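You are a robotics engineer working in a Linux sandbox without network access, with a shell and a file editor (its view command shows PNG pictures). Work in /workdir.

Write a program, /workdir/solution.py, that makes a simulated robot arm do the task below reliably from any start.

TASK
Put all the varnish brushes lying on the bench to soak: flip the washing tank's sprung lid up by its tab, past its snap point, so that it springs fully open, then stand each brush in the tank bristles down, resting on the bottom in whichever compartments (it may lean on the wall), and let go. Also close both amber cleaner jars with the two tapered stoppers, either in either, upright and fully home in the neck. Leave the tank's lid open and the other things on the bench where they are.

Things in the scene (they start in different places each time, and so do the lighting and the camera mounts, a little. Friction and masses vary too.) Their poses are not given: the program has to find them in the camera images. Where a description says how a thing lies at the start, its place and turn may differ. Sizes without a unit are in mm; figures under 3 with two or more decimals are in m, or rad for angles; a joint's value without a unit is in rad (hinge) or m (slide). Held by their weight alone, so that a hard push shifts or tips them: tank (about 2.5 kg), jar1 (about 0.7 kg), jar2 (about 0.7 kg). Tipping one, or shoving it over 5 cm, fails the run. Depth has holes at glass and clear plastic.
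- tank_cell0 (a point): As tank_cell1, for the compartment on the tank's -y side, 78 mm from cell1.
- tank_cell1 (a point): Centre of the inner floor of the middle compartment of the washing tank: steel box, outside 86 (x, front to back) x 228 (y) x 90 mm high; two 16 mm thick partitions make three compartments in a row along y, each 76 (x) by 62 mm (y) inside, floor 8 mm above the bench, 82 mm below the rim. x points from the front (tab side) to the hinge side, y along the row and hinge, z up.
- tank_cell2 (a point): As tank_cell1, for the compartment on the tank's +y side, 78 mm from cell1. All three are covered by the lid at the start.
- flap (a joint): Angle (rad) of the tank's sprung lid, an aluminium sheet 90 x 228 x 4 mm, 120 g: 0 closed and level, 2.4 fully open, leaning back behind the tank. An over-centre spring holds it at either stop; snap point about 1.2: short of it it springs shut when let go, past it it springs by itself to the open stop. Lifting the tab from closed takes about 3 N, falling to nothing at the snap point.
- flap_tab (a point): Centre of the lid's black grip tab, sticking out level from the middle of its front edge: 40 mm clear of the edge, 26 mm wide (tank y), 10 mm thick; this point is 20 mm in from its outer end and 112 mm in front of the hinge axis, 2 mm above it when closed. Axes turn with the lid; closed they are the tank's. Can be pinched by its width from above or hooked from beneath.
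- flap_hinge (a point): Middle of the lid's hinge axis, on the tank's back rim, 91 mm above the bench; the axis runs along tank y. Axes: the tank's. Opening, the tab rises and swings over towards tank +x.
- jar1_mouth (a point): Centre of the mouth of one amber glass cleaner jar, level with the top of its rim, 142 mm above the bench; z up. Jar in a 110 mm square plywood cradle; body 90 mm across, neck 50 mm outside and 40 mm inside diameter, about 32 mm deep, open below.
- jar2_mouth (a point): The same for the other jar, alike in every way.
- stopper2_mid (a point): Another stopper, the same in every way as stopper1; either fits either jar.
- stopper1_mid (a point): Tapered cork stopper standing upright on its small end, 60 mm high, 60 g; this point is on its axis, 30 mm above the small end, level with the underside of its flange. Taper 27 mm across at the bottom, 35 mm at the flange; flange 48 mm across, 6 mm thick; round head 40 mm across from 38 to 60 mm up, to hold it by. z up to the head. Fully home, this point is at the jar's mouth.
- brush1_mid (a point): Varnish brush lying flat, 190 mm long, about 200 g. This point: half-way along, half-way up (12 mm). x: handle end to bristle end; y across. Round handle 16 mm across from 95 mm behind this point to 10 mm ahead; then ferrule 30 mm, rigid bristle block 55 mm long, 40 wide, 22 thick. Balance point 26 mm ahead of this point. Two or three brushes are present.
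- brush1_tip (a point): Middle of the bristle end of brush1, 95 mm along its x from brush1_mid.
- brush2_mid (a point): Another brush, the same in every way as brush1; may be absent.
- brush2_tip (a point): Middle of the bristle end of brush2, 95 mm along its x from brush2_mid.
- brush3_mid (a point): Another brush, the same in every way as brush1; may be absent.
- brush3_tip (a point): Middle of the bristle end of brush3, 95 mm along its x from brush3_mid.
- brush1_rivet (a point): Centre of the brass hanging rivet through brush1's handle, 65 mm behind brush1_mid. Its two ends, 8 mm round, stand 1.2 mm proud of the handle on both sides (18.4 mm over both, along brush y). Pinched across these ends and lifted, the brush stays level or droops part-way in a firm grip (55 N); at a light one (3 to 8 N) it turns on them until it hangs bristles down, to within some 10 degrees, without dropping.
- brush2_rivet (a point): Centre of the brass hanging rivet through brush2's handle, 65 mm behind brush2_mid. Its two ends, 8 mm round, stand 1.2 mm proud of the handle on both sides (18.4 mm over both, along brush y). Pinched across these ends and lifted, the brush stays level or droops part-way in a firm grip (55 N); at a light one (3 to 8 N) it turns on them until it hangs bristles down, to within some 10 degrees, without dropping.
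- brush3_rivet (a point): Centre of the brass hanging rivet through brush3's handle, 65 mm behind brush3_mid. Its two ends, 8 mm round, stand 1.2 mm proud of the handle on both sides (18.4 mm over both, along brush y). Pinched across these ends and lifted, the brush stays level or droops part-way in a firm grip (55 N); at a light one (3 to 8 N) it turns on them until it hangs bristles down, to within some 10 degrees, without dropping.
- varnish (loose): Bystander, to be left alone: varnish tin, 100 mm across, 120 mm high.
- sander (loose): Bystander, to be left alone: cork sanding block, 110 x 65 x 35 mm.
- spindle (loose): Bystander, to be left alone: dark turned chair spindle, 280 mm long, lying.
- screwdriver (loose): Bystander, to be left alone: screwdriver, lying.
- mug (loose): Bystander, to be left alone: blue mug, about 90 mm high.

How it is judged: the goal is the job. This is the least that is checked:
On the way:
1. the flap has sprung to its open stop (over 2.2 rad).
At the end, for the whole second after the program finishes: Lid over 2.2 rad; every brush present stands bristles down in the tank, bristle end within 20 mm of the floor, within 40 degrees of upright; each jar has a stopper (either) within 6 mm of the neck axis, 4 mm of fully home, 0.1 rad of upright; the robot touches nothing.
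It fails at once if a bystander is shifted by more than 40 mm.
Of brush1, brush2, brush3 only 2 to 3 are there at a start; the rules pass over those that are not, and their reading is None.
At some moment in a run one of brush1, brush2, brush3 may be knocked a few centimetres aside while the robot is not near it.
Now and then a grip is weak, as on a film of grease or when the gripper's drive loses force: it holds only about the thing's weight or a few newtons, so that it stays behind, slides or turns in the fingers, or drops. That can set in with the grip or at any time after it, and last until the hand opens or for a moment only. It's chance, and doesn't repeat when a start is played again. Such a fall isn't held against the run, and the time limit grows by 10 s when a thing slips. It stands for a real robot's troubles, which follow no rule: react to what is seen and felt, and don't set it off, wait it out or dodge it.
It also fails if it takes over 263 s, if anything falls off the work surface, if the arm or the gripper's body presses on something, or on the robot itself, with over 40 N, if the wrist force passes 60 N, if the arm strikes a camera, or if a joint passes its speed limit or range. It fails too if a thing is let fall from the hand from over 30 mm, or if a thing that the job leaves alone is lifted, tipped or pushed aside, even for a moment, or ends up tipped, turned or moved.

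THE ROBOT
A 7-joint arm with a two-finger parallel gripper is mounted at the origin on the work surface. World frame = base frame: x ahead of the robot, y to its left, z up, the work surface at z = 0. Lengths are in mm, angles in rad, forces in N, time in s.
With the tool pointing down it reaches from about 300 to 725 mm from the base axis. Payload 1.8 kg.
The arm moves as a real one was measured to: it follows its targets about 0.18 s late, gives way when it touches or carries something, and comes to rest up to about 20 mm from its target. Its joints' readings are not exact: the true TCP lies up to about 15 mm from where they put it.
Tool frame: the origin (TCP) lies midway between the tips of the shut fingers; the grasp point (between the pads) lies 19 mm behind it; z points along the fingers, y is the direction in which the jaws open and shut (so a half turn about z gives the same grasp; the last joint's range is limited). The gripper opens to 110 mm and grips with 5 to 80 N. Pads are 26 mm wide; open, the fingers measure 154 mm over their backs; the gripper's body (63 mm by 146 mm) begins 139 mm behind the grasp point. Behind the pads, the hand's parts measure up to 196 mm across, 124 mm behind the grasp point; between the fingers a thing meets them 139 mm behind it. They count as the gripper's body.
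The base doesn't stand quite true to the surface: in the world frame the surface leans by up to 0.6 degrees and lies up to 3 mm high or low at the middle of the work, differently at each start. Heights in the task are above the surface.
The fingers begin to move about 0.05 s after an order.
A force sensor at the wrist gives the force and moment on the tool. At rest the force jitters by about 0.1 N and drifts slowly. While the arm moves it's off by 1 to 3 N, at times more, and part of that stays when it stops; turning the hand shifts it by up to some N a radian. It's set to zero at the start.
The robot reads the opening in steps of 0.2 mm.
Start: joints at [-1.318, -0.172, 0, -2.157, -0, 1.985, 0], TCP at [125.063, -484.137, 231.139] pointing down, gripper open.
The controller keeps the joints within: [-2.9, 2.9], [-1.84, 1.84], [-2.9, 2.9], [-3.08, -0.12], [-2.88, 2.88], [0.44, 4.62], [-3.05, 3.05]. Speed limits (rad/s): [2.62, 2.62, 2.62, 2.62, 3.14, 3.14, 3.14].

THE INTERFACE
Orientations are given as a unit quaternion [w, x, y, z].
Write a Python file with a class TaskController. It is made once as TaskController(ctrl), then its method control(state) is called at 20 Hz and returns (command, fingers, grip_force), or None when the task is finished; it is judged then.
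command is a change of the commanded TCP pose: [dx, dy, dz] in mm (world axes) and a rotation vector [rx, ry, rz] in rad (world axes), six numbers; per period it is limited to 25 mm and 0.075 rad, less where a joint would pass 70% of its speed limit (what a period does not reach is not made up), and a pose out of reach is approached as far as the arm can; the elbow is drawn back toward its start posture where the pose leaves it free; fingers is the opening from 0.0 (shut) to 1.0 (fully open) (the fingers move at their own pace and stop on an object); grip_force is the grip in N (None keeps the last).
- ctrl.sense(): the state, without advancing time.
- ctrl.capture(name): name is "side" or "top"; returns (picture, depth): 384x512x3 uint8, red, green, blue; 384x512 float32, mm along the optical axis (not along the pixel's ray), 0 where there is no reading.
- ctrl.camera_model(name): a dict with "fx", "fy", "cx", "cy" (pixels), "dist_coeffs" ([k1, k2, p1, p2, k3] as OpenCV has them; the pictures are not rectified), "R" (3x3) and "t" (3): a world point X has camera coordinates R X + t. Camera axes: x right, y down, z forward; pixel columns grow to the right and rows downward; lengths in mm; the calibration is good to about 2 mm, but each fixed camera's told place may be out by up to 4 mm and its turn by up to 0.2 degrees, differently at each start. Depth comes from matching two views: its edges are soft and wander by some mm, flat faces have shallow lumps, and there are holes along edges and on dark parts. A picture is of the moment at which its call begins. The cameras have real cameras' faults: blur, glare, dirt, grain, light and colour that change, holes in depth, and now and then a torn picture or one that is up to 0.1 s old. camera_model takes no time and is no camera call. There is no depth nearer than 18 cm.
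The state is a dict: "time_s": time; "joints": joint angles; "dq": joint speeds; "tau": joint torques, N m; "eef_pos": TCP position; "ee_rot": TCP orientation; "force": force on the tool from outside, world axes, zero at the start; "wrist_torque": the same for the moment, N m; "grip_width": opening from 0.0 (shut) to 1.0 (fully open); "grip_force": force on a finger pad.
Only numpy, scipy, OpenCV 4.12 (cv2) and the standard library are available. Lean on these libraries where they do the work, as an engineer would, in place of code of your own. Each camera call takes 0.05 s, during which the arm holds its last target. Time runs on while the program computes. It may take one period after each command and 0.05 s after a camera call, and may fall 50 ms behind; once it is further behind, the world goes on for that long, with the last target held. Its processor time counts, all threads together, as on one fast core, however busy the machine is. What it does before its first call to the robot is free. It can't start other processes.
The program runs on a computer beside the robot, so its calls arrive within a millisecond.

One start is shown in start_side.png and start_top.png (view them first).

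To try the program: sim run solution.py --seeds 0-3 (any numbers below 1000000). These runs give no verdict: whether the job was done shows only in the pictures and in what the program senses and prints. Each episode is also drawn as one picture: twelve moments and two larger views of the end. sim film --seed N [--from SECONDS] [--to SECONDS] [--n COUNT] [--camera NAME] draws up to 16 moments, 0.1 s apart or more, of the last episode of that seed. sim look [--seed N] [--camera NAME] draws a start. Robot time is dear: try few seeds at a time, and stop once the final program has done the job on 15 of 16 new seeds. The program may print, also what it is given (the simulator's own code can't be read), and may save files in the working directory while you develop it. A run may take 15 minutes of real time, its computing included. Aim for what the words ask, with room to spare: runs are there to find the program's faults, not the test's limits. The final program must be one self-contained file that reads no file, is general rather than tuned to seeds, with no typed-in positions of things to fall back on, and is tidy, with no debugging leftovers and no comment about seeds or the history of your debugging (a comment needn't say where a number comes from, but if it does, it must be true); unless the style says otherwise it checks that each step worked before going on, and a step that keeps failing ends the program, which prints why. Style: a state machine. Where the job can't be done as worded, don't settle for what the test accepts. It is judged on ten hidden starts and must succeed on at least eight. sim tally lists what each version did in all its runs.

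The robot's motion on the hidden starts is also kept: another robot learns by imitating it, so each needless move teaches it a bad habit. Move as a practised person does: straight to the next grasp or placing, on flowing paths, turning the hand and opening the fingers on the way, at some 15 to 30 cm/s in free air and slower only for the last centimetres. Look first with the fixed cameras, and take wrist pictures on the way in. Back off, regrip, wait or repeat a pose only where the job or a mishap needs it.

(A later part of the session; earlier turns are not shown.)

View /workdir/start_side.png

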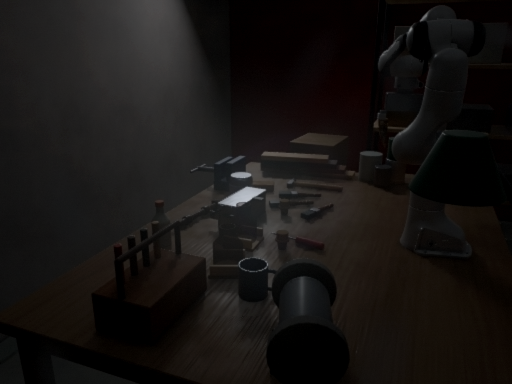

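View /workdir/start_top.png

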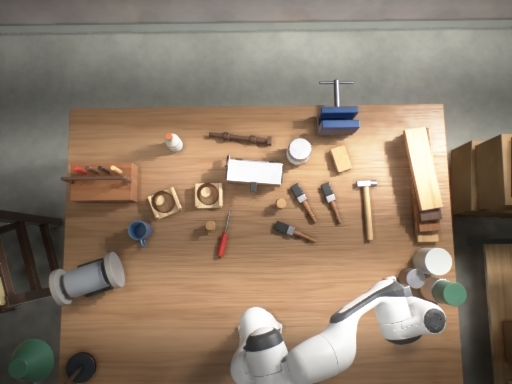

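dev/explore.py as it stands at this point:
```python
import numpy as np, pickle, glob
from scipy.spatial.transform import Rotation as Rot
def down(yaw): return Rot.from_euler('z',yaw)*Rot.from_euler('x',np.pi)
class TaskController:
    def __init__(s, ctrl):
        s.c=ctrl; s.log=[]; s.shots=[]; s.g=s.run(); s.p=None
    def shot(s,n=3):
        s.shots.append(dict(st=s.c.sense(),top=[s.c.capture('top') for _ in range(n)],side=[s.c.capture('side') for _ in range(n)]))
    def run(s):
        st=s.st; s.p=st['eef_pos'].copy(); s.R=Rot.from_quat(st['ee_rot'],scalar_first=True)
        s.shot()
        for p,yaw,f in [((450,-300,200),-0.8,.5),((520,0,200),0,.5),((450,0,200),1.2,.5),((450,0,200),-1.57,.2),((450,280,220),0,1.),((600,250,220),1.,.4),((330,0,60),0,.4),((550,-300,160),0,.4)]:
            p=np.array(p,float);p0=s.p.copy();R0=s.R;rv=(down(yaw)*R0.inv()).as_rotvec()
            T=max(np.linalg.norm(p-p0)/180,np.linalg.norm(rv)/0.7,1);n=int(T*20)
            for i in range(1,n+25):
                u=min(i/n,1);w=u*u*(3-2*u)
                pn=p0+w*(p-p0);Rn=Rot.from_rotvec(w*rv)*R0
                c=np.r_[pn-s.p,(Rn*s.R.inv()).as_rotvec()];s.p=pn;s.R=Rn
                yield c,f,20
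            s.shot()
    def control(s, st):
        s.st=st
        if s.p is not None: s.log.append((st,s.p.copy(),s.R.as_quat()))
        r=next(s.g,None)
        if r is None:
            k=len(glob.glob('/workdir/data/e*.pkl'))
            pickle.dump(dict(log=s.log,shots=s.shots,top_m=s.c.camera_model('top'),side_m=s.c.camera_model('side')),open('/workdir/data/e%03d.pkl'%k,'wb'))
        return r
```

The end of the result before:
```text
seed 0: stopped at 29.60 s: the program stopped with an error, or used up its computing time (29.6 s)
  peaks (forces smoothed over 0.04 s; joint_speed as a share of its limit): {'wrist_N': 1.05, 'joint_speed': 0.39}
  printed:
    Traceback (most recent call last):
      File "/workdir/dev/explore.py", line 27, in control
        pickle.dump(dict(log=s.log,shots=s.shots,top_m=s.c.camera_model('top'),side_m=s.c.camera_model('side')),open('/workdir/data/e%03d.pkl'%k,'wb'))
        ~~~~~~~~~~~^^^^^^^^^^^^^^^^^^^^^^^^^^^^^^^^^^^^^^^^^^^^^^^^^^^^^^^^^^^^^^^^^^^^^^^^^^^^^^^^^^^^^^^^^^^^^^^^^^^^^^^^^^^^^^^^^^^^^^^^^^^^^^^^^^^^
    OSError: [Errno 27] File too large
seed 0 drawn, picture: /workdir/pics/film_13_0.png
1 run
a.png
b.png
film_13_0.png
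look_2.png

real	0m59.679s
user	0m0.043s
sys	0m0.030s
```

```bash
cd /workdir; ls -la data; rm data/e000.pkl; python3 - <<'E'
s=open('dev/explore.py').read()
s=s.replace("s.shots.append(dict(st=s.c.sense(),top=[s.c.capture('top') for _ in range(n)],side=[s.c.capture('side') for _ in range(n)]))",
"pickle.dump(dict(st=s.c.sense(),top=[s.c.capture('top') for _ in range(n)],side=[s.c.capture('side') for _ in range(n)]),open('/workdir/data/s%03d_%d.pkl'%(s.k,s.i),'wb'));s.i+=1")
s=s.replace("s.p=None","s.p=None; s.i=0; s.k=len(glob.glob('/workdir/data/e*.pkl'))")
open('dev/explore.py','w').write(s)
E
time sim run dev/explore.py --seeds 0-1; ls pics
```

View /workdir/pics/film_13_0.png

```text
total 259128
drwxr-xr-x 2 agent agent     4096 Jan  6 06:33 .
drwxr-xr-x 5 agent agent     4096 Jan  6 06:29 ..
-rw-r--r-- 1 agent agent 67108864 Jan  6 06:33 e000.pkl
-rw-r--r-- 1 agent agent 16517661 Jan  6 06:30 p000.pkl
-rw-r--r-- 1 agent agent 16517661 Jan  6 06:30 p001.pkl
-rw-r--r-- 1 agent agent 16517661 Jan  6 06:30 p002.pkl
-rw-r--r-- 1 agent agent 16517661 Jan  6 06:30 p003.pkl
-rw-r--r-- 1 agent agent 16517661 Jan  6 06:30 p004.pkl
-rw-r--r-- 1 agent agent 16517661 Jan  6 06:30 p005.pkl
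-rw-r--r-- 1 agent agent 16517661 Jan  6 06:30 p006.pkl
-rw-r--r-- 1 agent agent 16517661 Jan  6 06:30 p007.pkl
-rw-r--r-- 1 agent agent 16517661 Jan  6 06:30 p008.pkl
-rw-r--r-- 1 agent agent 16517661 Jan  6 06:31 p009.pkl
-rw-r--r-- 1 agent agent 16517661 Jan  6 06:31 p010.pkl
-rw-r--r-- 1 agent agent 16517661 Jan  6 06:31 p011.pkl
seed 0: ran (30.9 s)
  peaks (forces smoothed over 0.04 s; joint_speed as a share of its limit): {'wrist_N': 1.05, 'joint_speed': 0.39}
seed 1: ran (30.9 s)
  peaks (forces smoothed over 0.04 s; joint_speed as a share of its limit): {'wrist_N': 1.01, 'joint_speed': 0.39}
seed 0 drawn, picture: /workdir/pics/film_15_0.png
seed 1 drawn, picture: /workdir/pics/film_15_1.png
2 run
a.png
b.png
film_13_0.png
film_15_0.png
film_15_1.png
look_2.png

real	1m1.866s
user	0m0.052s
sys	0m0.004s
```

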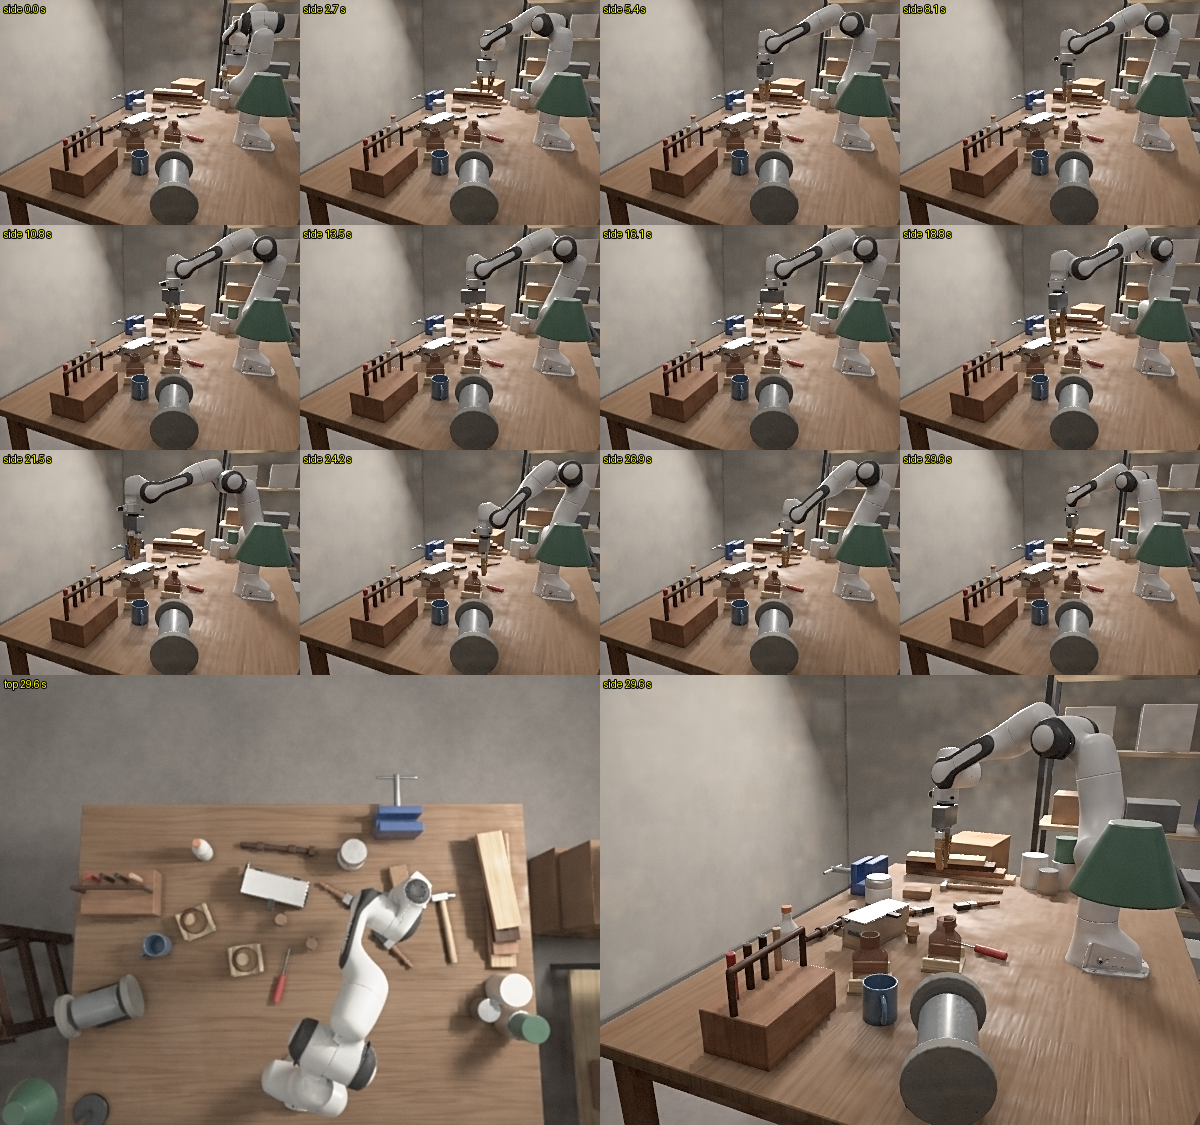

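```bash
cd /workdir; cat > dev/cm.py <<'E'
import pickle,numpy as np,cv2,warnings
from scipy.spatial.transform import Rotation as Rot
warnings.simplefilter('ignore')
np.set_printoptions(precision=2,suppress=True,linewidth=200)
def L(p): return pickle.load(open(p,'rb'))
def cloud(dep,m):
    v,u=np.mgrid[:384,:512]
    P=np.stack([(u-m['cx'])/m['fx']*dep,(v-m['cy'])/m['fy']*dep,dep],-1)
    return (P-m['t'])@m['R']
def proj(X,m):
    c=np.asarray(X)@m['R'].T+m['t']
    return np.stack([c[...,0]/c[...,2]*m['fx']+m['cx'],c[...,1]/c[...,2]*m['fy']+m['cy']],-1)
def col(z,ok,lo=-15,hi=130):
    c=cv2.applyColorMap((np.clip((z-lo)/(hi-lo),0,1)*255).astype(np.uint8),cv2.COLORMAP_TURBO);c[~ok]=0;return c
def med(fr):
    D=np.array([x[1] for x in fr]);D[D==0]=np.nan
    return np.nan_to_num(np.nanmedian(D,0))
def Q(st): return Rot.from_quat(st['ee_rot'],scalar_first=True)
E
cat > dev/v3.py <<'E'
from cm import *
e=L('data/e000.pkl');m=e['side_m']
a=[];b=[];c=[]
for i in range(1,9):
    s=L('data/s000_%d.pkl'%i);p=s['st']['eef_pos']
    u,v=proj(p,m).round().astype(int);d0=(m['R']@p+m['t'])[2]
    im=s['side'][0][0][...,::-1];dep=s['side'][0][1]
    pad=lambda x:np.pad(x,((100,100),(100,100),(0,0)))
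    f=lambda x:cv2.resize(pad(x)[v-20:v+115,u+68:u+132],None,fx=3.8,fy=3.8,interpolation=0)
    a.append(f(im));b.append(f(col(dep,dep>0,d0-250,d0+100)))
    u,v=proj(p+[0,0,200],e['top_m']).round().astype(int)
    c.append(cv2.resize(pad(s['top'][0][0][...,::-1])[v+55:v+145,u+68:u+132],None,fx=3.8,fy=3.8,interpolation=0))
cv2.imwrite('pics/a.png',np.vstack([np.hstack(a),np.hstack(b),np.hstack(c)]))
for k in (0,1):
  lg=L('data/e%03d.pkl'%k)['log']
  for i,(st,p,q) in enumerate(lg):
    if (k==0 and i<140 and i%2==0) or i==len(lg)-1 or lg[i+1][0]['time_s']-st['time_s']>.1:
        print('%.2f'%st['time_s'],p,st['eef_pos']-p,(Q(st)*Rot.from_quat(q).inv()).as_rotvec()*1000,st['force'],st['wrist_torque']*100,round(st['grip_width'],3))
E
python3 dev/v3.py
```

View /workdir/pics/a.png

```text
0.35 [ 125.31 -482.57  230.06] [-0.57 -0.33  0.06] [-0.02  0.   -0.89] [0.07 0.27 0.05] [-0.33  0.2   0.4 ] 1.0
0.45 [ 129.71 -480.09  229.65] [-4.97 -2.79  0.45] [ 0.02  0.01 -7.91] [0.09 0.01 0.12] [ 0.04  0.52 -0.22] 0.765
0.55 [ 138.08 -475.39  228.88] [-12.89  -7.26   1.09] [  0.34   0.12 -20.24] [-0.66 -0.18 -0.16] [-1.18  6.08  0.74] 0.536
0.65 [ 149.95 -468.71  227.78] [-21.5  -12.33   1.4 ] [  1.93   0.94 -31.92] [-1.19  0.33  0.3 ] [-3.99 11.13  0.33] 0.505
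0.75 [ 164.88 -460.32  226.4 ] [-28.6  -17.     1.12] [  4.97   3.32 -38.26] [-2.03 -0.91  0.75] [-5.13  9.68  0.79] 0.5
0.85 [ 182.42 -450.46  224.77] [-33.9  -20.92   0.44] [  8.94   7.22 -38.6 ] [-0.57 -1.27  0.12] [-8.28  5.9  -0.41] 0.5
0.95 [ 202.11 -439.39  222.95] [-37.79 -23.78  -0.12] [ 12.61  11.28 -38.76] [-1.11 -1.14 -0.73] [-6.79  3.89  0.27] 0.5
1.05 [ 223.49 -427.36  220.97] [-40.1  -25.81  -0.15] [ 14.05  12.99 -41.45] [-0.53 -0.09  0.16] [-6.8   0.97 -0.22] 0.5
1.15 [ 246.13 -414.63  218.87] [-41.51 -27.03   0.27] [ 13.66  13.52 -44.4 ] [ 0.22 -0.04 -0.07] [-7.6  -0.54  0.44] 0.5
1.25 [ 269.55 -401.46  216.71] [-42.47 -27.52   0.85] [ 12.39  13.73 -46.75] [-0.65  0.11 -0.04] [-4.05 -1.77 -1.83] 0.5
1.35 [ 293.32 -388.1   214.51] [-43.01 -27.43   1.33] [ 10.69  13.87 -48.14] [-0.59  0.78 -1.59] [-5.87 -2.27  0.09] 0.5
1.45 [ 316.97 -374.8   212.32] [-43.42 -26.55   2.03] [  7.83  13.66 -48.47] [-0.17 -1.16 -0.23] [-3.08 -5.16  0.51] 0.5
1.55 [ 340.06 -361.82  210.18] [-43.9  -24.72   3.45] [  3.48  13.17 -47.67] [-0.27  0.85  0.16] [ 0.27 -6.39  0.43] 0.5
1.65 [ 362.13 -349.41  208.14] [-44.24 -22.27   4.79] [ -1.98  12.31 -45.62] [0.2  0.94 1.35] [ 2.32 -7.54  0.52] 0.5
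1.75 [ 382.72 -337.83  206.23] [-44.35 -19.17   4.42] [ -6.92  11.43 -42.31] [-0.06  1.1  -0.2 ] [ 4.78 -4.52 -0.72] 0.5
1.85 [ 401.39 -327.33  204.5 ] [-43.51 -15.54   2.94] [ -8.83  10.41 -37.99] [ 0.5   0.36 -0.67] [ 6.23 -2.54  1.09] 0.5
1.95 [ 417.68 -318.17  202.99] [-40.75 -12.07   1.73] [ -7.96   8.54 -32.57] [ 1.16  0.46 -0.66] [ 6.52 -4.94  1.01] 0.5
2.05 [ 431.14 -310.6   201.75] [-36.16  -8.71   0.91] [ -5.13   5.78 -26.1 ] [1.13 0.6  0.07] [ 5.69 -7.34 -0.37] 0.5
2.15 [ 441.32 -304.88  200.8 ] [-30.15  -5.1    0.22] [ -1.05   2.74 -18.4 ] [-0.39  1.   -0.53] [ 4.54 -7.34 -0.87] 0.5
2.25 [ 447.75 -301.26  200.21] [-23.12  -1.1   -0.6 ] [ 3.62  0.1  -9.28] [0.52 0.45 0.56] [ 5.71 -6.65 -0.86] 0.5
2.35 [ 450. -300.  200.] [-15.11   3.2   -1.58] [ 7.77 -2.18  1.44] [ 0.34  0.42 -0.3 ] [ 3.75 -8.93 -0.16] 0.5
2.45 [ 450. -300.  200.] [-8.46  6.55 -2.5 ] [10.79 -3.69 10.27] [ 0.13  0.89 -0.3 ] [ 3.43 -7.03  0.37] 0.5
2.55 [ 450. -300.  200.] [-5.36  7.79 -3.04] [12.37 -4.4  14.36] [ 0.02  0.27 -0.29] [ 1.38 -4.25 -0.42] 0.5
2.65 [ 450. -300.  200.] [-4.76  7.42 -3.09] [12.64 -4.79 14.63] [ 0.06  0.16 -0.19] [-1.71 -0.38  0.06] 0.5
2.75 [ 450. -300.  200.] [-5.05  6.55 -2.84] [12.29 -5.21 13.42] [-0.45  0.24 -0.25] [-2.73  1.91  0.26] 0.5
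2.85 [ 450. -300.  200.] [-5.28  5.97 -2.67] [12.14 -5.53 12.56] [-0.48 -0.14 -0.05] [-3.19  0.88  0.98] 0.5
2.95 [ 450. -300.  200.] [-5.34  5.84 -2.6 ] [12.19 -5.72 12.47] [-0.38  0.1  -0.17] [-3.03  1.55  0.83] 0.5
3.05 [ 450. -300.  200.] [-5.25  5.94 -2.55] [12.26 -5.91 12.86] [-0.27  0.02 -0.14] [-3.03  0.29 -0.3 ] 0.5
3.15 [ 450. -300.  200.] [-5.15  6.07 -2.5 ] [12.36 -6.05 13.28] [-0.14  0.07 -0.4 ] [-1.74  0.34  0.43] 0.5
3.25 [ 450. -300.  200.] [-5.09  6.15 -2.45] [12.42 -6.2  13.64] [-0.19  0.03 -0.04] [-1.56  1.09 -0.19] 0.5
3.35 [ 450. -300.  200.] [-5.07  6.16 -2.41] [12.49 -6.33 13.81] [-0.24  0.06  0.06] [-3.14  1.09 -0.84] 0.5
3.45 [ 450. -300.  200.] [-5.08  6.15 -2.38] [12.56 -6.44 13.92] [-0.28  0.12 -0.2 ] [-2.25  0.89  0.53] 0.5
3.55 [ 450. -300.  200.] [-5.07  6.13 -2.34] [12.61 -6.56 14.06] [-0.23  0.02 -0.04] [-1.66  0.04  1.1 ] 0.5
3.95 [ 450.7  -297.01  200.  ] [-5.75  3.14 -2.27] [12.76 -6.74  6.32] [-0.33  0.12 -0.17] [-2.9   1.16  1.13] 0.5
4.05 [ 452.68 -288.52  200.  ] [-7.38 -4.83 -2.27] [ 12.84  -6.62 -15.04] [-0.57 -0.33 -0.17] [-6.71  6.68  1.18] 0.5
4.15 [ 455.77 -275.27  200.  ] [ -8.5  -15.05  -2.27] [ 13.05  -6.36 -43.62] [-0.82 -1.02 -0.12] [-13.3    7.26  -0.25] 0.5
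4.25 [ 459.8  -257.99  200.  ] [ -7.9  -25.07  -2.26] [ 13.23  -5.98 -73.53] [-0.74 -1.38  0.42] [-13.16   6.56  -0.19] 0.5
4.35 [ 464.6  -237.41  200.  ] [ -5.71 -33.76  -2.47] [  13.66   -5.04 -102.38] [-0.37 -1.36 -0.44] [-13.93   2.73  -0.34] 0.5
4.45 [ 470.   -214.27  200.  ] [ -3.65 -40.27  -3.57] [  14.52   -1.84 -123.47] [ 0.27  0.01 -0.81] [-11.8   -1.49  -1.11] 0.5
4.55 [ 475.83 -189.29  200.  ] [ -2.89 -44.45  -4.74] [  14.22    2.77 -136.3 ] [ 0.76  0.59 -1.06] [-10.64  -3.52  -0.62] 0.5
4.65 [ 481.92 -163.22  200.  ] [ -3.1  -46.79  -5.09] [  11.83    6.74 -143.68] [ 0.46 -0.35 -0.63] [-7.31 -2.75 -0.11] 0.5
4.75 [ 488.08 -136.78  200.  ] [ -3.79 -47.7   -4.67] [   7.77    9.27 -146.87] [-0.95 -1.3   0.88] [-3.37 -2.52  0.37] 0.5
4.85 [ 494.17 -110.71  200.  ] [ -4.59 -47.39  -3.92] [   3.     10.5  -146.36] [-0.16 -0.92 -0.54] [ 1.54 -2.86  0.02] 0.5
4.95 [500.   -85.73 200.  ] [ -5.29 -45.87  -3.27] [  -1.42   10.92 -142.4 ] [0.08 0.31 0.26] [ 3.69 -3.    0.56] 0.5
5.05 [505.4  -62.59 200.  ] [ -5.69 -43.1   -2.94] [  -4.74   10.93 -135.21] [-0.61 -0.26 -0.36] [ 5.47 -3.23  0.13] 0.5
5.15 [510.2  -42.01 200.  ] [ -6.01 -39.02  -3.01] [  -6.8    11.05 -124.74] [-2.25 -0.31 -1.79] [ 8.13 -4.05  0.64] 0.5
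5.25 [514.23 -24.73 200.  ] [ -6.98 -33.69  -3.2 ] [  -8.4    11.2  -111.06] [-0.36 -1.41  0.65] [ 7.87 -4.97  0.87] 0.5
5.35 [517.32 -11.48 200.  ] [ -8.15 -27.11  -3.33] [ -9.62  11.07 -94.04] [-0.23  0.55  0.85] [12.09 -2.88  0.45] 0.5
5.45 [519.3   -2.99 200.  ] [ -8.8  -19.31  -3.32] [-10.42   9.93 -73.51] [-0.88  0.58  0.19] [13.43 -2.57 -0.83] 0.5
5.55 [520.   0. 200.] [ -8.65 -10.25  -3.22] [-10.65   8.49 -49.32] [-0.61  0.91  1.01] [13.63 -1.18  0.62] 0.5
5.65 [520.   0. 200.] [-8.22 -2.9  -3.15] [-10.69   7.5  -29.72] [-1.    0.68  0.37] [14.72 -0.31  0.84] 0.5
5.75 [520.   0. 200.] [-8.1   0.03 -3.08] [-10.57   7.12 -21.24] [-0.5   0.15  0.08] [ 9.82 -0.3  -0.78] 0.5
5.85 [520.   0. 200.] [-8.07 -0.04 -2.96] [ -9.75   6.91 -18.76] [-0.57 -0.06 -0.06] [ 5.14 -0.03 -0.63] 0.5
5.95 [520.   0. 200.] [-8.03 -1.12 -2.8 ] [ -8.65   6.61 -18.57] [-0.28 -0.35  0.08] [ 0.15  0.08 -0.79] 0.5
6.05 [520.   0. 200.] [-7.97 -1.87 -2.61] [ -7.55   6.26 -18.97] [-0.69 -0.34  0.09] [0.44 0.15 1.28] 0.5
6.15 [520.   0. 200.] [-7.93 -1.88 -2.46] [ -6.52   5.98 -19.11] [-0.55 -0.22 -0.08] [ 1.84  0.92 -0.49] 0.5
6.25 [520.   0. 200.] [-7.9  -1.48 -2.33] [ -5.56   5.72 -18.55] [-0.78 -0.19  0.03] [ 2.08 -0.22  2.35] 0.5
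6.35 [520.   0. 200.] [-7.86 -1.01 -2.2 ] [ -4.63   5.48 -17.91] [-0.66 -0.04  0.12] [2.68 0.9  1.79] 0.5
6.45 [520.   0. 200.] [-7.83 -0.69 -2.07] [ -3.73   5.23 -17.5 ] [-0.69 -0.04 -0.01] [ 2.9  -0.4   0.59] 0.5
6.55 [520.   0. 200.] [-7.81 -0.46 -1.97] [ -2.86   5.04 -17.31] [-0.74 -0.29 -0.09] [1.26 0.84 0.42] 0.5
6.65 [520.   0. 200.] [-7.79 -0.31 -1.87] [ -1.97   4.87 -17.25] [-0.64 -0.21 -0.13] [ 1.5  -0.3   0.05] 0.5
6.75 [520.   0. 200.] [-7.75 -0.15 -1.79] [ -1.16   4.69 -17.12] [-0.52 -0.06  0.18] [0.73 1.26 1.19] 0.5
7.15 [519.3   0.  200. ] [-7.07  0.14 -1.84] [  0.39   4.83 -28.94] [-0.81 -0.12 -0.13] [ 0.21  0.87 -0.01] 0.5
7.25 [517.32   0.   200.  ] [-5.09  0.3  -1.82] [  0.66   4.8  -59.48] [-0.8  -0.08 -0.33] [ 0.8   1.05 -0.13] 0.5
7.35 [514.23   0.   200.  ] [-1.97  0.63 -1.74] [  1.26   4.67 -93.46] [-0.32 -0.12  0.35] [-0.02  0.46 -0.56] 0.5
7.45 [510.2   0.  200. ] [ 2.08  0.84 -1.66] [   2.03    4.6  -125.22] [-0.77  0.21  0.03] [-0.81  1.7   0.02] 0.5
7.55 [505.4   0.  200. ] [ 6.85  0.92 -1.62] [   2.96    4.64 -152.7 ] [-0.21 -0.07  0.14] [-0.43 -1.47  0.52] 0.5
7.65 [500.   0. 200.] [11.37  0.89 -2.39] [   3.8     6.45 -175.18] [-0.97 -0.63  0.06] [-1.03 -1.66  0.36] 0.5
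7.75 [494.17   0.   200.  ] [14.5   0.73 -3.94] [   4.13   10.22 -192.41] [-1.01 -0.16  0.27] [-0.97 -3.62  0.05] 0.5
7.85 [488.08   0.   200.  ] [16.12  0.43 -5.13] [   3.75   13.7  -204.4 ] [ 0.07 -0.28  0.15] [-1.29 -2.8  -0.87] 0.5
9.95 [450.   0. 200.] [ 1.59  3.1  -3.68] [ 13.54  16.76 -22.  ] [-0.51 -0.95  0.2 ] [-10.05   2.07   1.42] 0.5
15.40 [450.   0. 200.] [ 1.52 -1.11 -3.3 ] [ 2.73 15.21 18.3 ] [ 0.09 -0.01  0.13] [ -1.66 -13.86   0.18] 0.199
19.10 [450. 280. 220.] [-3.09  1.02 -4.23] [ 15.57  -9.08 -19.98] [-0.49 -0.29  0.06] [-0.42  0.92  1.04] 1.0
22.00 [600. 250. 220.] [-3.04  2.93 -4.86] [ 17.77  -5.02 -20.39] [-0.79 -0.49  0.27] [-8.46  3.75  0.25] 0.4
25.70 [330.   0.  60.] [-1.32  3.22 -3.29] [12.94 20.44 15.79] [-0.75 -0.15  0.21] [ 0.4  -2.99  1.44] 0.4
29.30 [ 550. -300.  160.] [-0.78  1.77 -4.6 ] [ -4.5  -11.49 -11.5 ] [-0.73 -0.19  0.04] [ 0.    7.03 -0.21] 0.4
3.55 [ 450. -300.  200.] [-5.07  6.13 -2.34] [12.61 -6.55 14.06] [ 0.32  0.48 -0.03] [-0.8   1.1   0.95] 0.5
6.75 [520.   0. 200.] [-7.74 -0.14 -1.78] [ -1.16   4.69 -17.13] [ 0.29  0.62 -0.01] [ 1.37 -1.17  0.13] 0.5
9.95 [450.   0. 200.] [ 1.59  3.1  -3.68] [ 13.54  16.78 -22.  ] [-0.25  0.75  0.03] [-6.35 -0.92  1.13] 0.5
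15.40 [450.   0. 200.] [ 1.51 -1.11 -3.31] [ 2.73 15.24 18.29] [ 0.25 -0.05 -0.05] [ -1.73 -12.89   0.09] 0.199
19.10 [450. 280. 220.] [-3.09  1.03 -4.23] [ 15.56  -9.07 -19.95] [ 0.27  0.53 -0.05] [ 0.47 -0.27 -0.39] 1.0
22.00 [600. 250. 220.] [-3.04  2.92 -4.87] [ 17.74  -5.   -20.38] [-0.12  0.71  0.08] [-4.73  2.14  0.89] 0.4
25.70 [330.   0.  60.] [-1.33  3.22 -3.3 ] [12.93 20.48 15.81] [0.41 0.47 0.04] [ 0.88 -5.1  -0.1 ] 0.4
29.30 [ 550. -300.  160.] [-0.79  1.78 -4.6 ] [ -4.52 -11.46 -11.49] [ 0.12  0.46 -0.05] [1.12 3.92 1.12] 0.4
```

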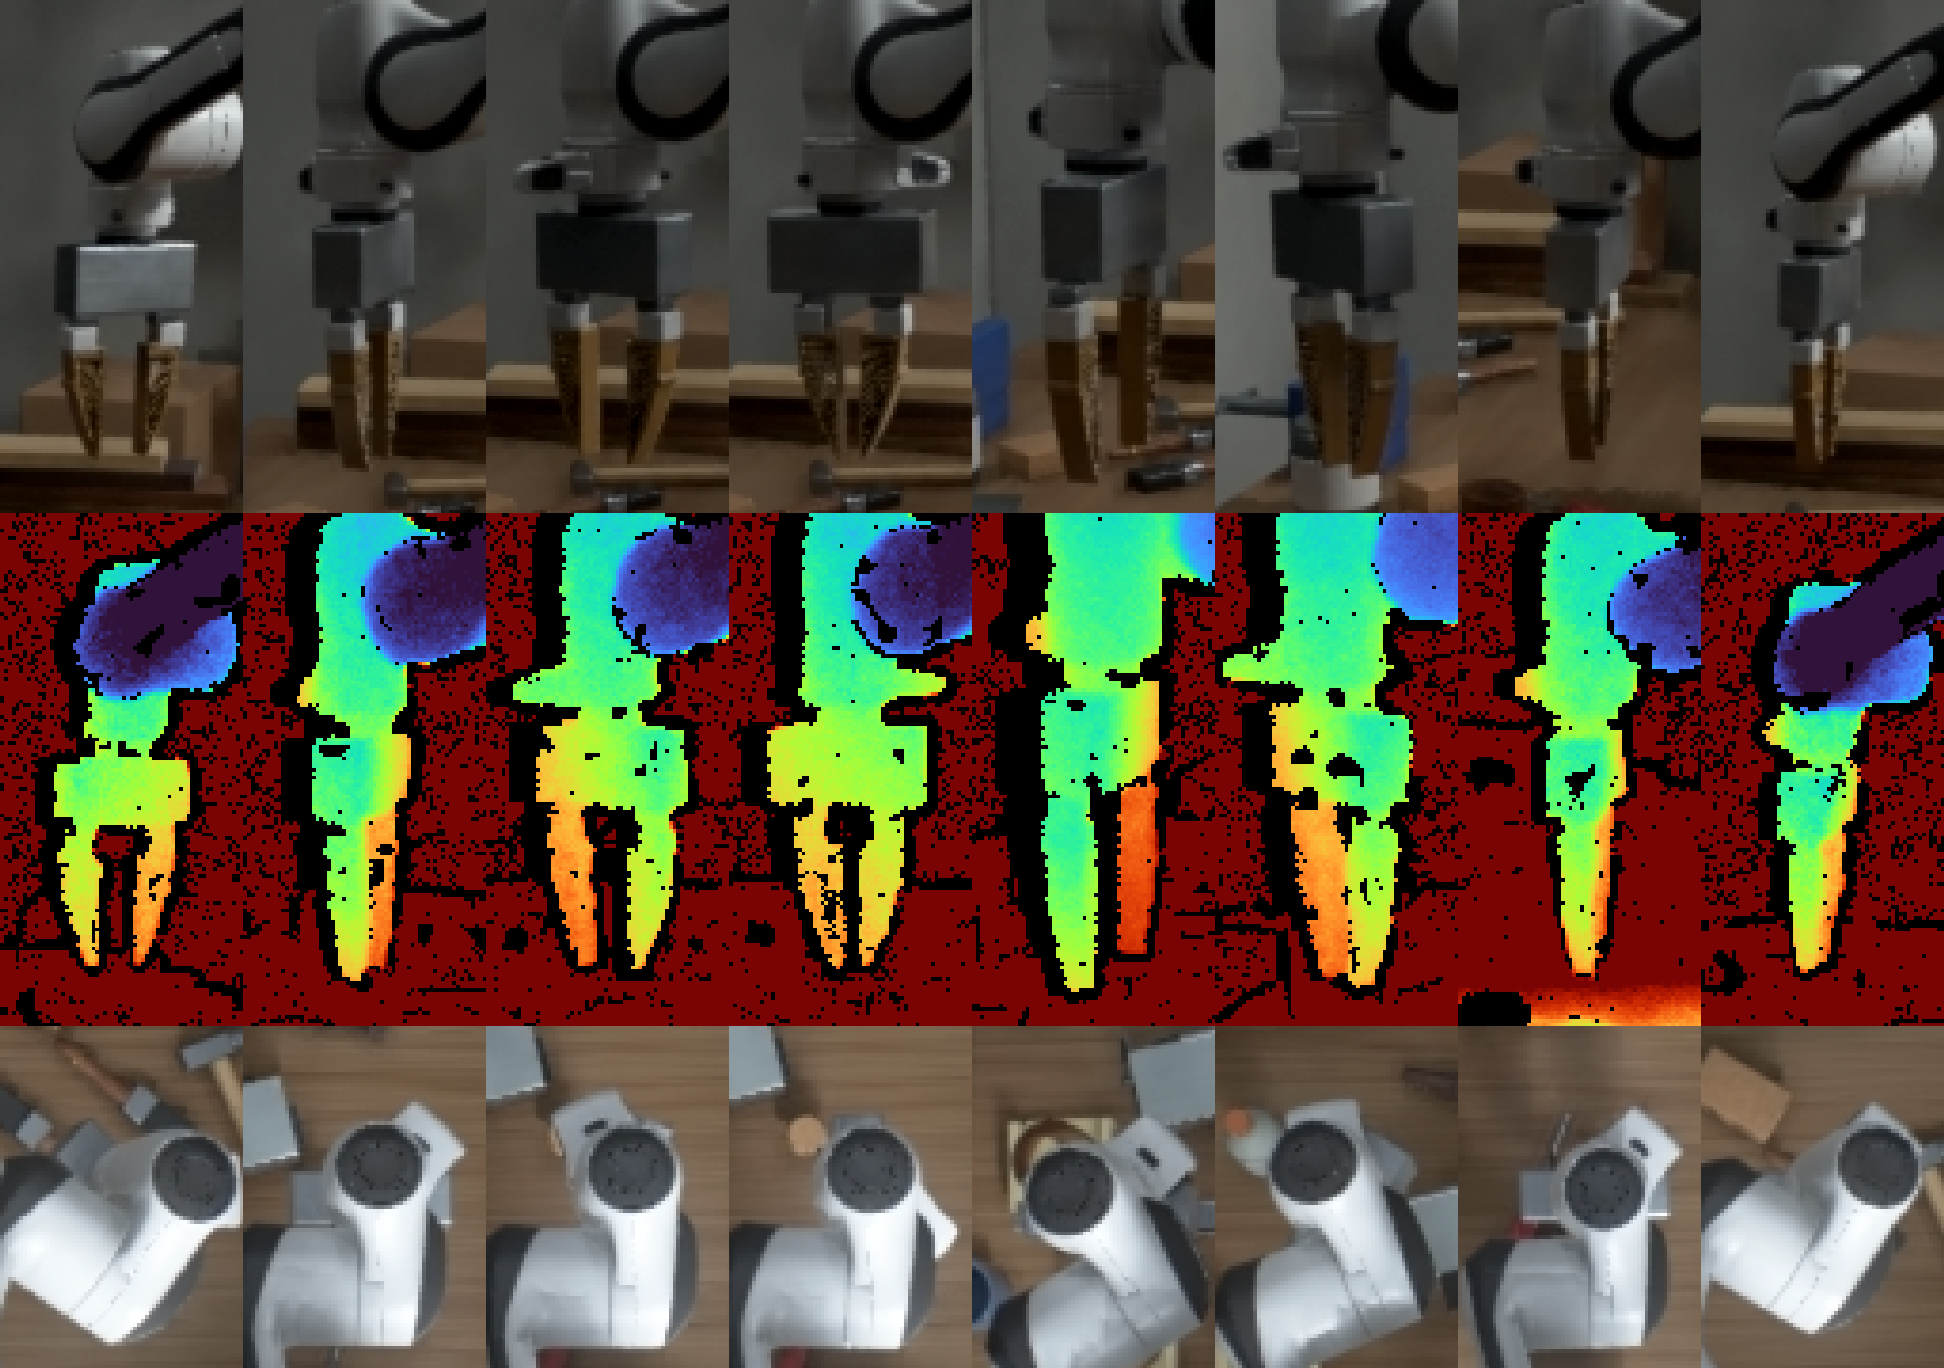

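```bash
cd /workdir; cat > dev/v4.py <<'E'
from cm import *
DH=[(0,333,0),(0,0,-1),(0,316,1),(82.5,0,1),(-82.5,384,-1),(0,0,1),(88,107,1)]
def fk(q):
    T=np.eye(4)
    for (a,d,s),t in zip(DH,q):
        al=s*np.pi/2;ca,sa,c,sn=np.cos(al),np.sin(al),np.cos(t),np.sin(t)
        T=T@np.array([[c,-sn,0,a],[sn*ca,c*ca,-sa,-d*sa],[sn*sa,c*sa,ca,d*ca],[0,0,0,1]])
    return T
rows=[]
for k in (0,1):
  e=L('data/e%03d.pkl'%k);m=e['side_m'];r=[];r2=[]
  for i in range(1,9):
    s=L('data/s%03d_%d.pkl'%(k,i));st=s['st'];p=st['eef_pos'];R=Q(st).as_matrix()
    T=fk(st['joints']);print(st['joints'],T[:3,:3].T@(p-T[:3,3]),Rot.from_matrix(T[:3,:3].T@R).as_rotvec())
    dep=med(s['side']);P=(cloud(dep,m)[dep>0]-p)@R
    P=P[(abs(P[:,0])<60)&(abs(P[:,1])<120)&(P[:,2]<20)&(P[:,2]>-300)]
    for ax,rr in ((1,r),(0,r2)):
        im=np.full((340,240,3),255,np.uint8)
        for g in range(-100,101,20): cv2.line(im,(120+g,0),(120+g,340),(220,220,220) if g else (0,0,255))
        for g in range(0,301,20): cv2.line(im,(0,310-g),(240,310-g),(220,220,220) if g%100 else (0,0,255))
        for x in P: cv2.circle(im,(int(120+x[ax]),int(310+x[2])),0,(0,0,0))
        rr.append(im)
  rows+=[np.hstack(r),np.hstack(r2)]
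cv2.imwrite('pics/a.png',np.vstack(rows))
E
python3 dev/v4.py
```

View /workdir/pics/a.png

```text
[-0.79 -0.05  0.2  -2.1   0.03  2.05  0.18] [ -0.   -0.  241.3] [ 0. -0. -0.]
[-0.23 -0.11  0.22 -2.17  0.03  2.06 -0.  ] [ -0.   -0.  241.3] [ 0.  0. -0.]
[-0.03 -0.28  0.03 -2.35  0.02  2.06 -1.2 ] [  0.   -0.  241.3] [ 0.  0. -0.]
[-0.14 -0.28  0.13 -2.35  0.04  2.06  1.51] [ -0.   -0.  241.3] [ 0. -0. -0.]
[ 0.42 -0.09  0.13 -2.11  0.02  2.04  0.56] [ -0.   -0.  241.3] [ 0. -0. -0.]
[ 0.36  0.28  0.04 -1.63  0.    1.93 -0.58] [  0.   -0.  241.3] [0. 0. 0.]
[ 0.09 -0.43 -0.1  -2.9  -0.05  2.44  0.02] [ -0.   -0.  241.3] [ 0. -0. -0.]
[-0.33  0.25 -0.18 -1.83  0.05  2.09 -0.52] [  0.   -0.  241.3] [0. 0. 0.]
Traceback (most recent call last):
  File "/workdir/dev/v4.py", line 13, in <module>
    s=L('data/s%03d_%d.pkl'%(k,i));st=s['st'];p=st['eef_pos'];R=Q(st).as_matrix()
  File "/workdir/dev/cm.py", line 5, in L
    def L(p): return pickle.load(open(p,'rb'))
                                 ~~~~^^^^^^^^
FileNotFoundError: [Errno 2] No such file or directory: 'data/s001_1.pkl'
```

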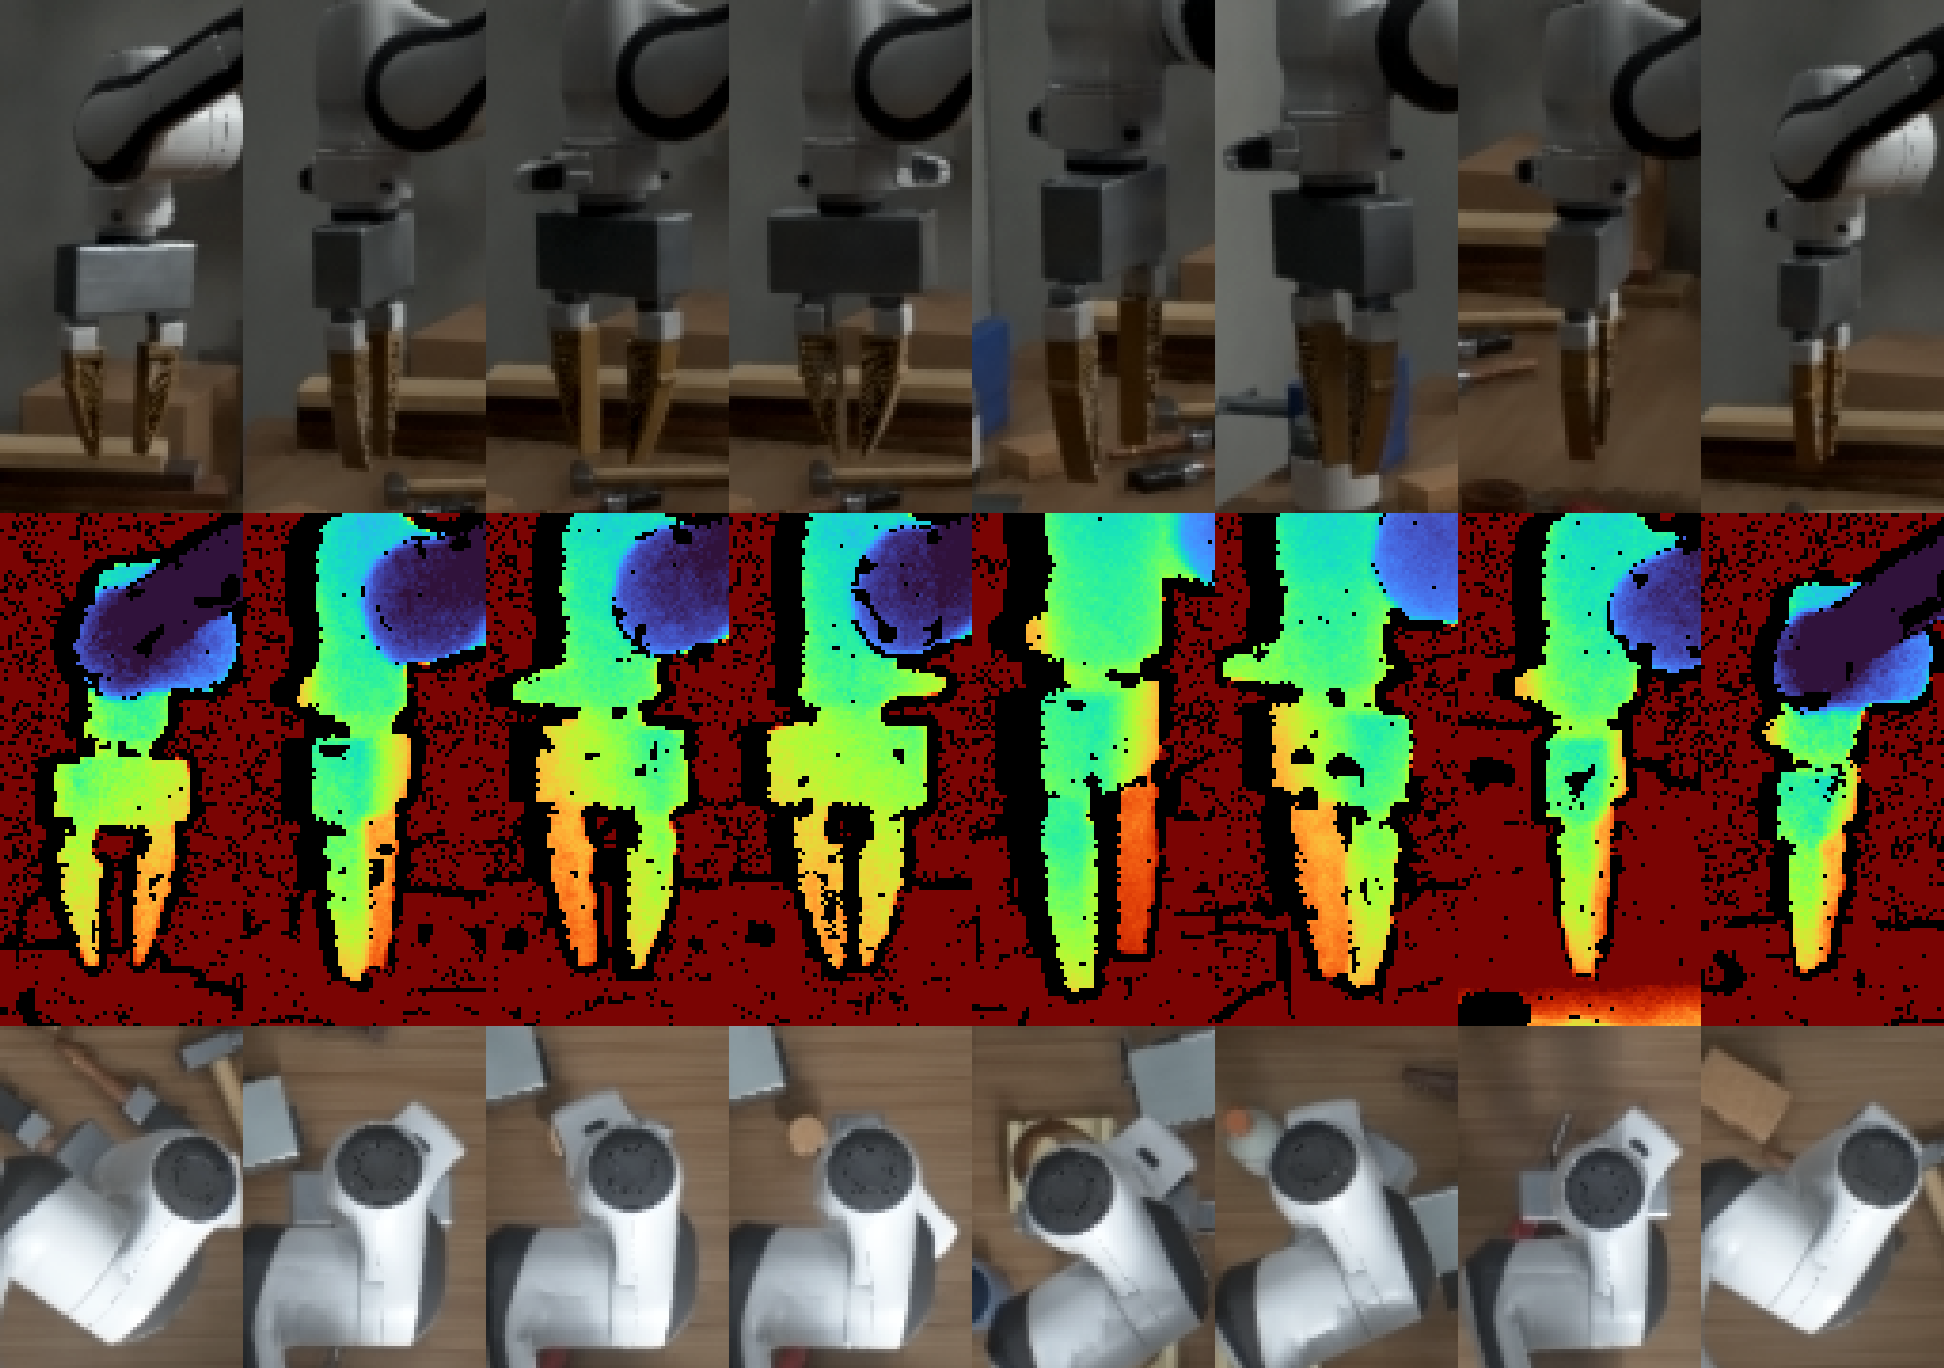

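```bash
cd /workdir; ls -la --time-style=full-iso data | grep -v p0; cat > dev/t.py <<'E'
from cm import *
E=[L('data/e%03d.pkl'%k) for k in (0,1)]
for i in range(9):
    s=L('data/s000_%d.pkl'%i)
    print(i,[np.median(cloud(med(s['side']),e['side_m'])[280:330,380:440,2]).round(1) for e in E])
print([(-e['top_m']['R'].T@e['top_m']['t']) for e in E])
E
python3 dev/t.py
```

```text
total 266892
drwxr-xr-x 2 agent agent     4096 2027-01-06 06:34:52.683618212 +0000 .
drwxr-xr-x 5 agent agent     4096 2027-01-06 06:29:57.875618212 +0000 ..
-rw-r--r-- 1 agent agent   351132 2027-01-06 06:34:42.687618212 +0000 e000.pkl
-rw-r--r-- 1 agent agent   351132 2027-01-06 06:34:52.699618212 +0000 e001.pkl
-rw-r--r-- 1 agent agent  8258940 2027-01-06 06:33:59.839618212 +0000 s000_0.pkl
-rw-r--r-- 1 agent agent  8258940 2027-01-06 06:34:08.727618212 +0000 s000_1.pkl
-rw-r--r-- 1 agent agent  8258940 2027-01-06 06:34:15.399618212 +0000 s000_2.pkl
-rw-r--r-- 1 agent agent  8258940 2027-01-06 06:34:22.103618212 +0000 s000_3.pkl
-rw-r--r-- 1 agent agent  8258940 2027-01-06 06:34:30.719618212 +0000 s000_4.pkl
-rw-r--r-- 1 agent agent  8258940 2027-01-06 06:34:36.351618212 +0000 s000_5.pkl
-rw-r--r-- 1 agent agent  8258940 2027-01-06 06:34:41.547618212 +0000 s000_6.pkl
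-rw-r--r-- 1 agent agent  8258940 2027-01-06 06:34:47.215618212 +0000 s000_7.pkl
-rw-r--r-- 1 agent agent  8258940 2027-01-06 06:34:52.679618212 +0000 s000_8.pkl
0 [np.float64(11.4), np.float64(3.9)]
1 [np.float64(11.5), np.float64(3.9)]
2 [np.float64(11.4), np.float64(3.9)]
3 [np.float64(11.5), np.float64(3.8)]
4 [np.float64(11.3), np.float64(3.8)]
5 [np.float64(11.2), np.float64(3.6)]
6 [np.float64(11.3), np.float64(3.8)]
7 [np.float64(11.3), np.float64(3.6)]
8 [np.float64(11.3), np.float64(3.8)]
[array([ 353.52,    5.98, 1852.92]), array([ 353.69,   27.14, 1874.77])]
```

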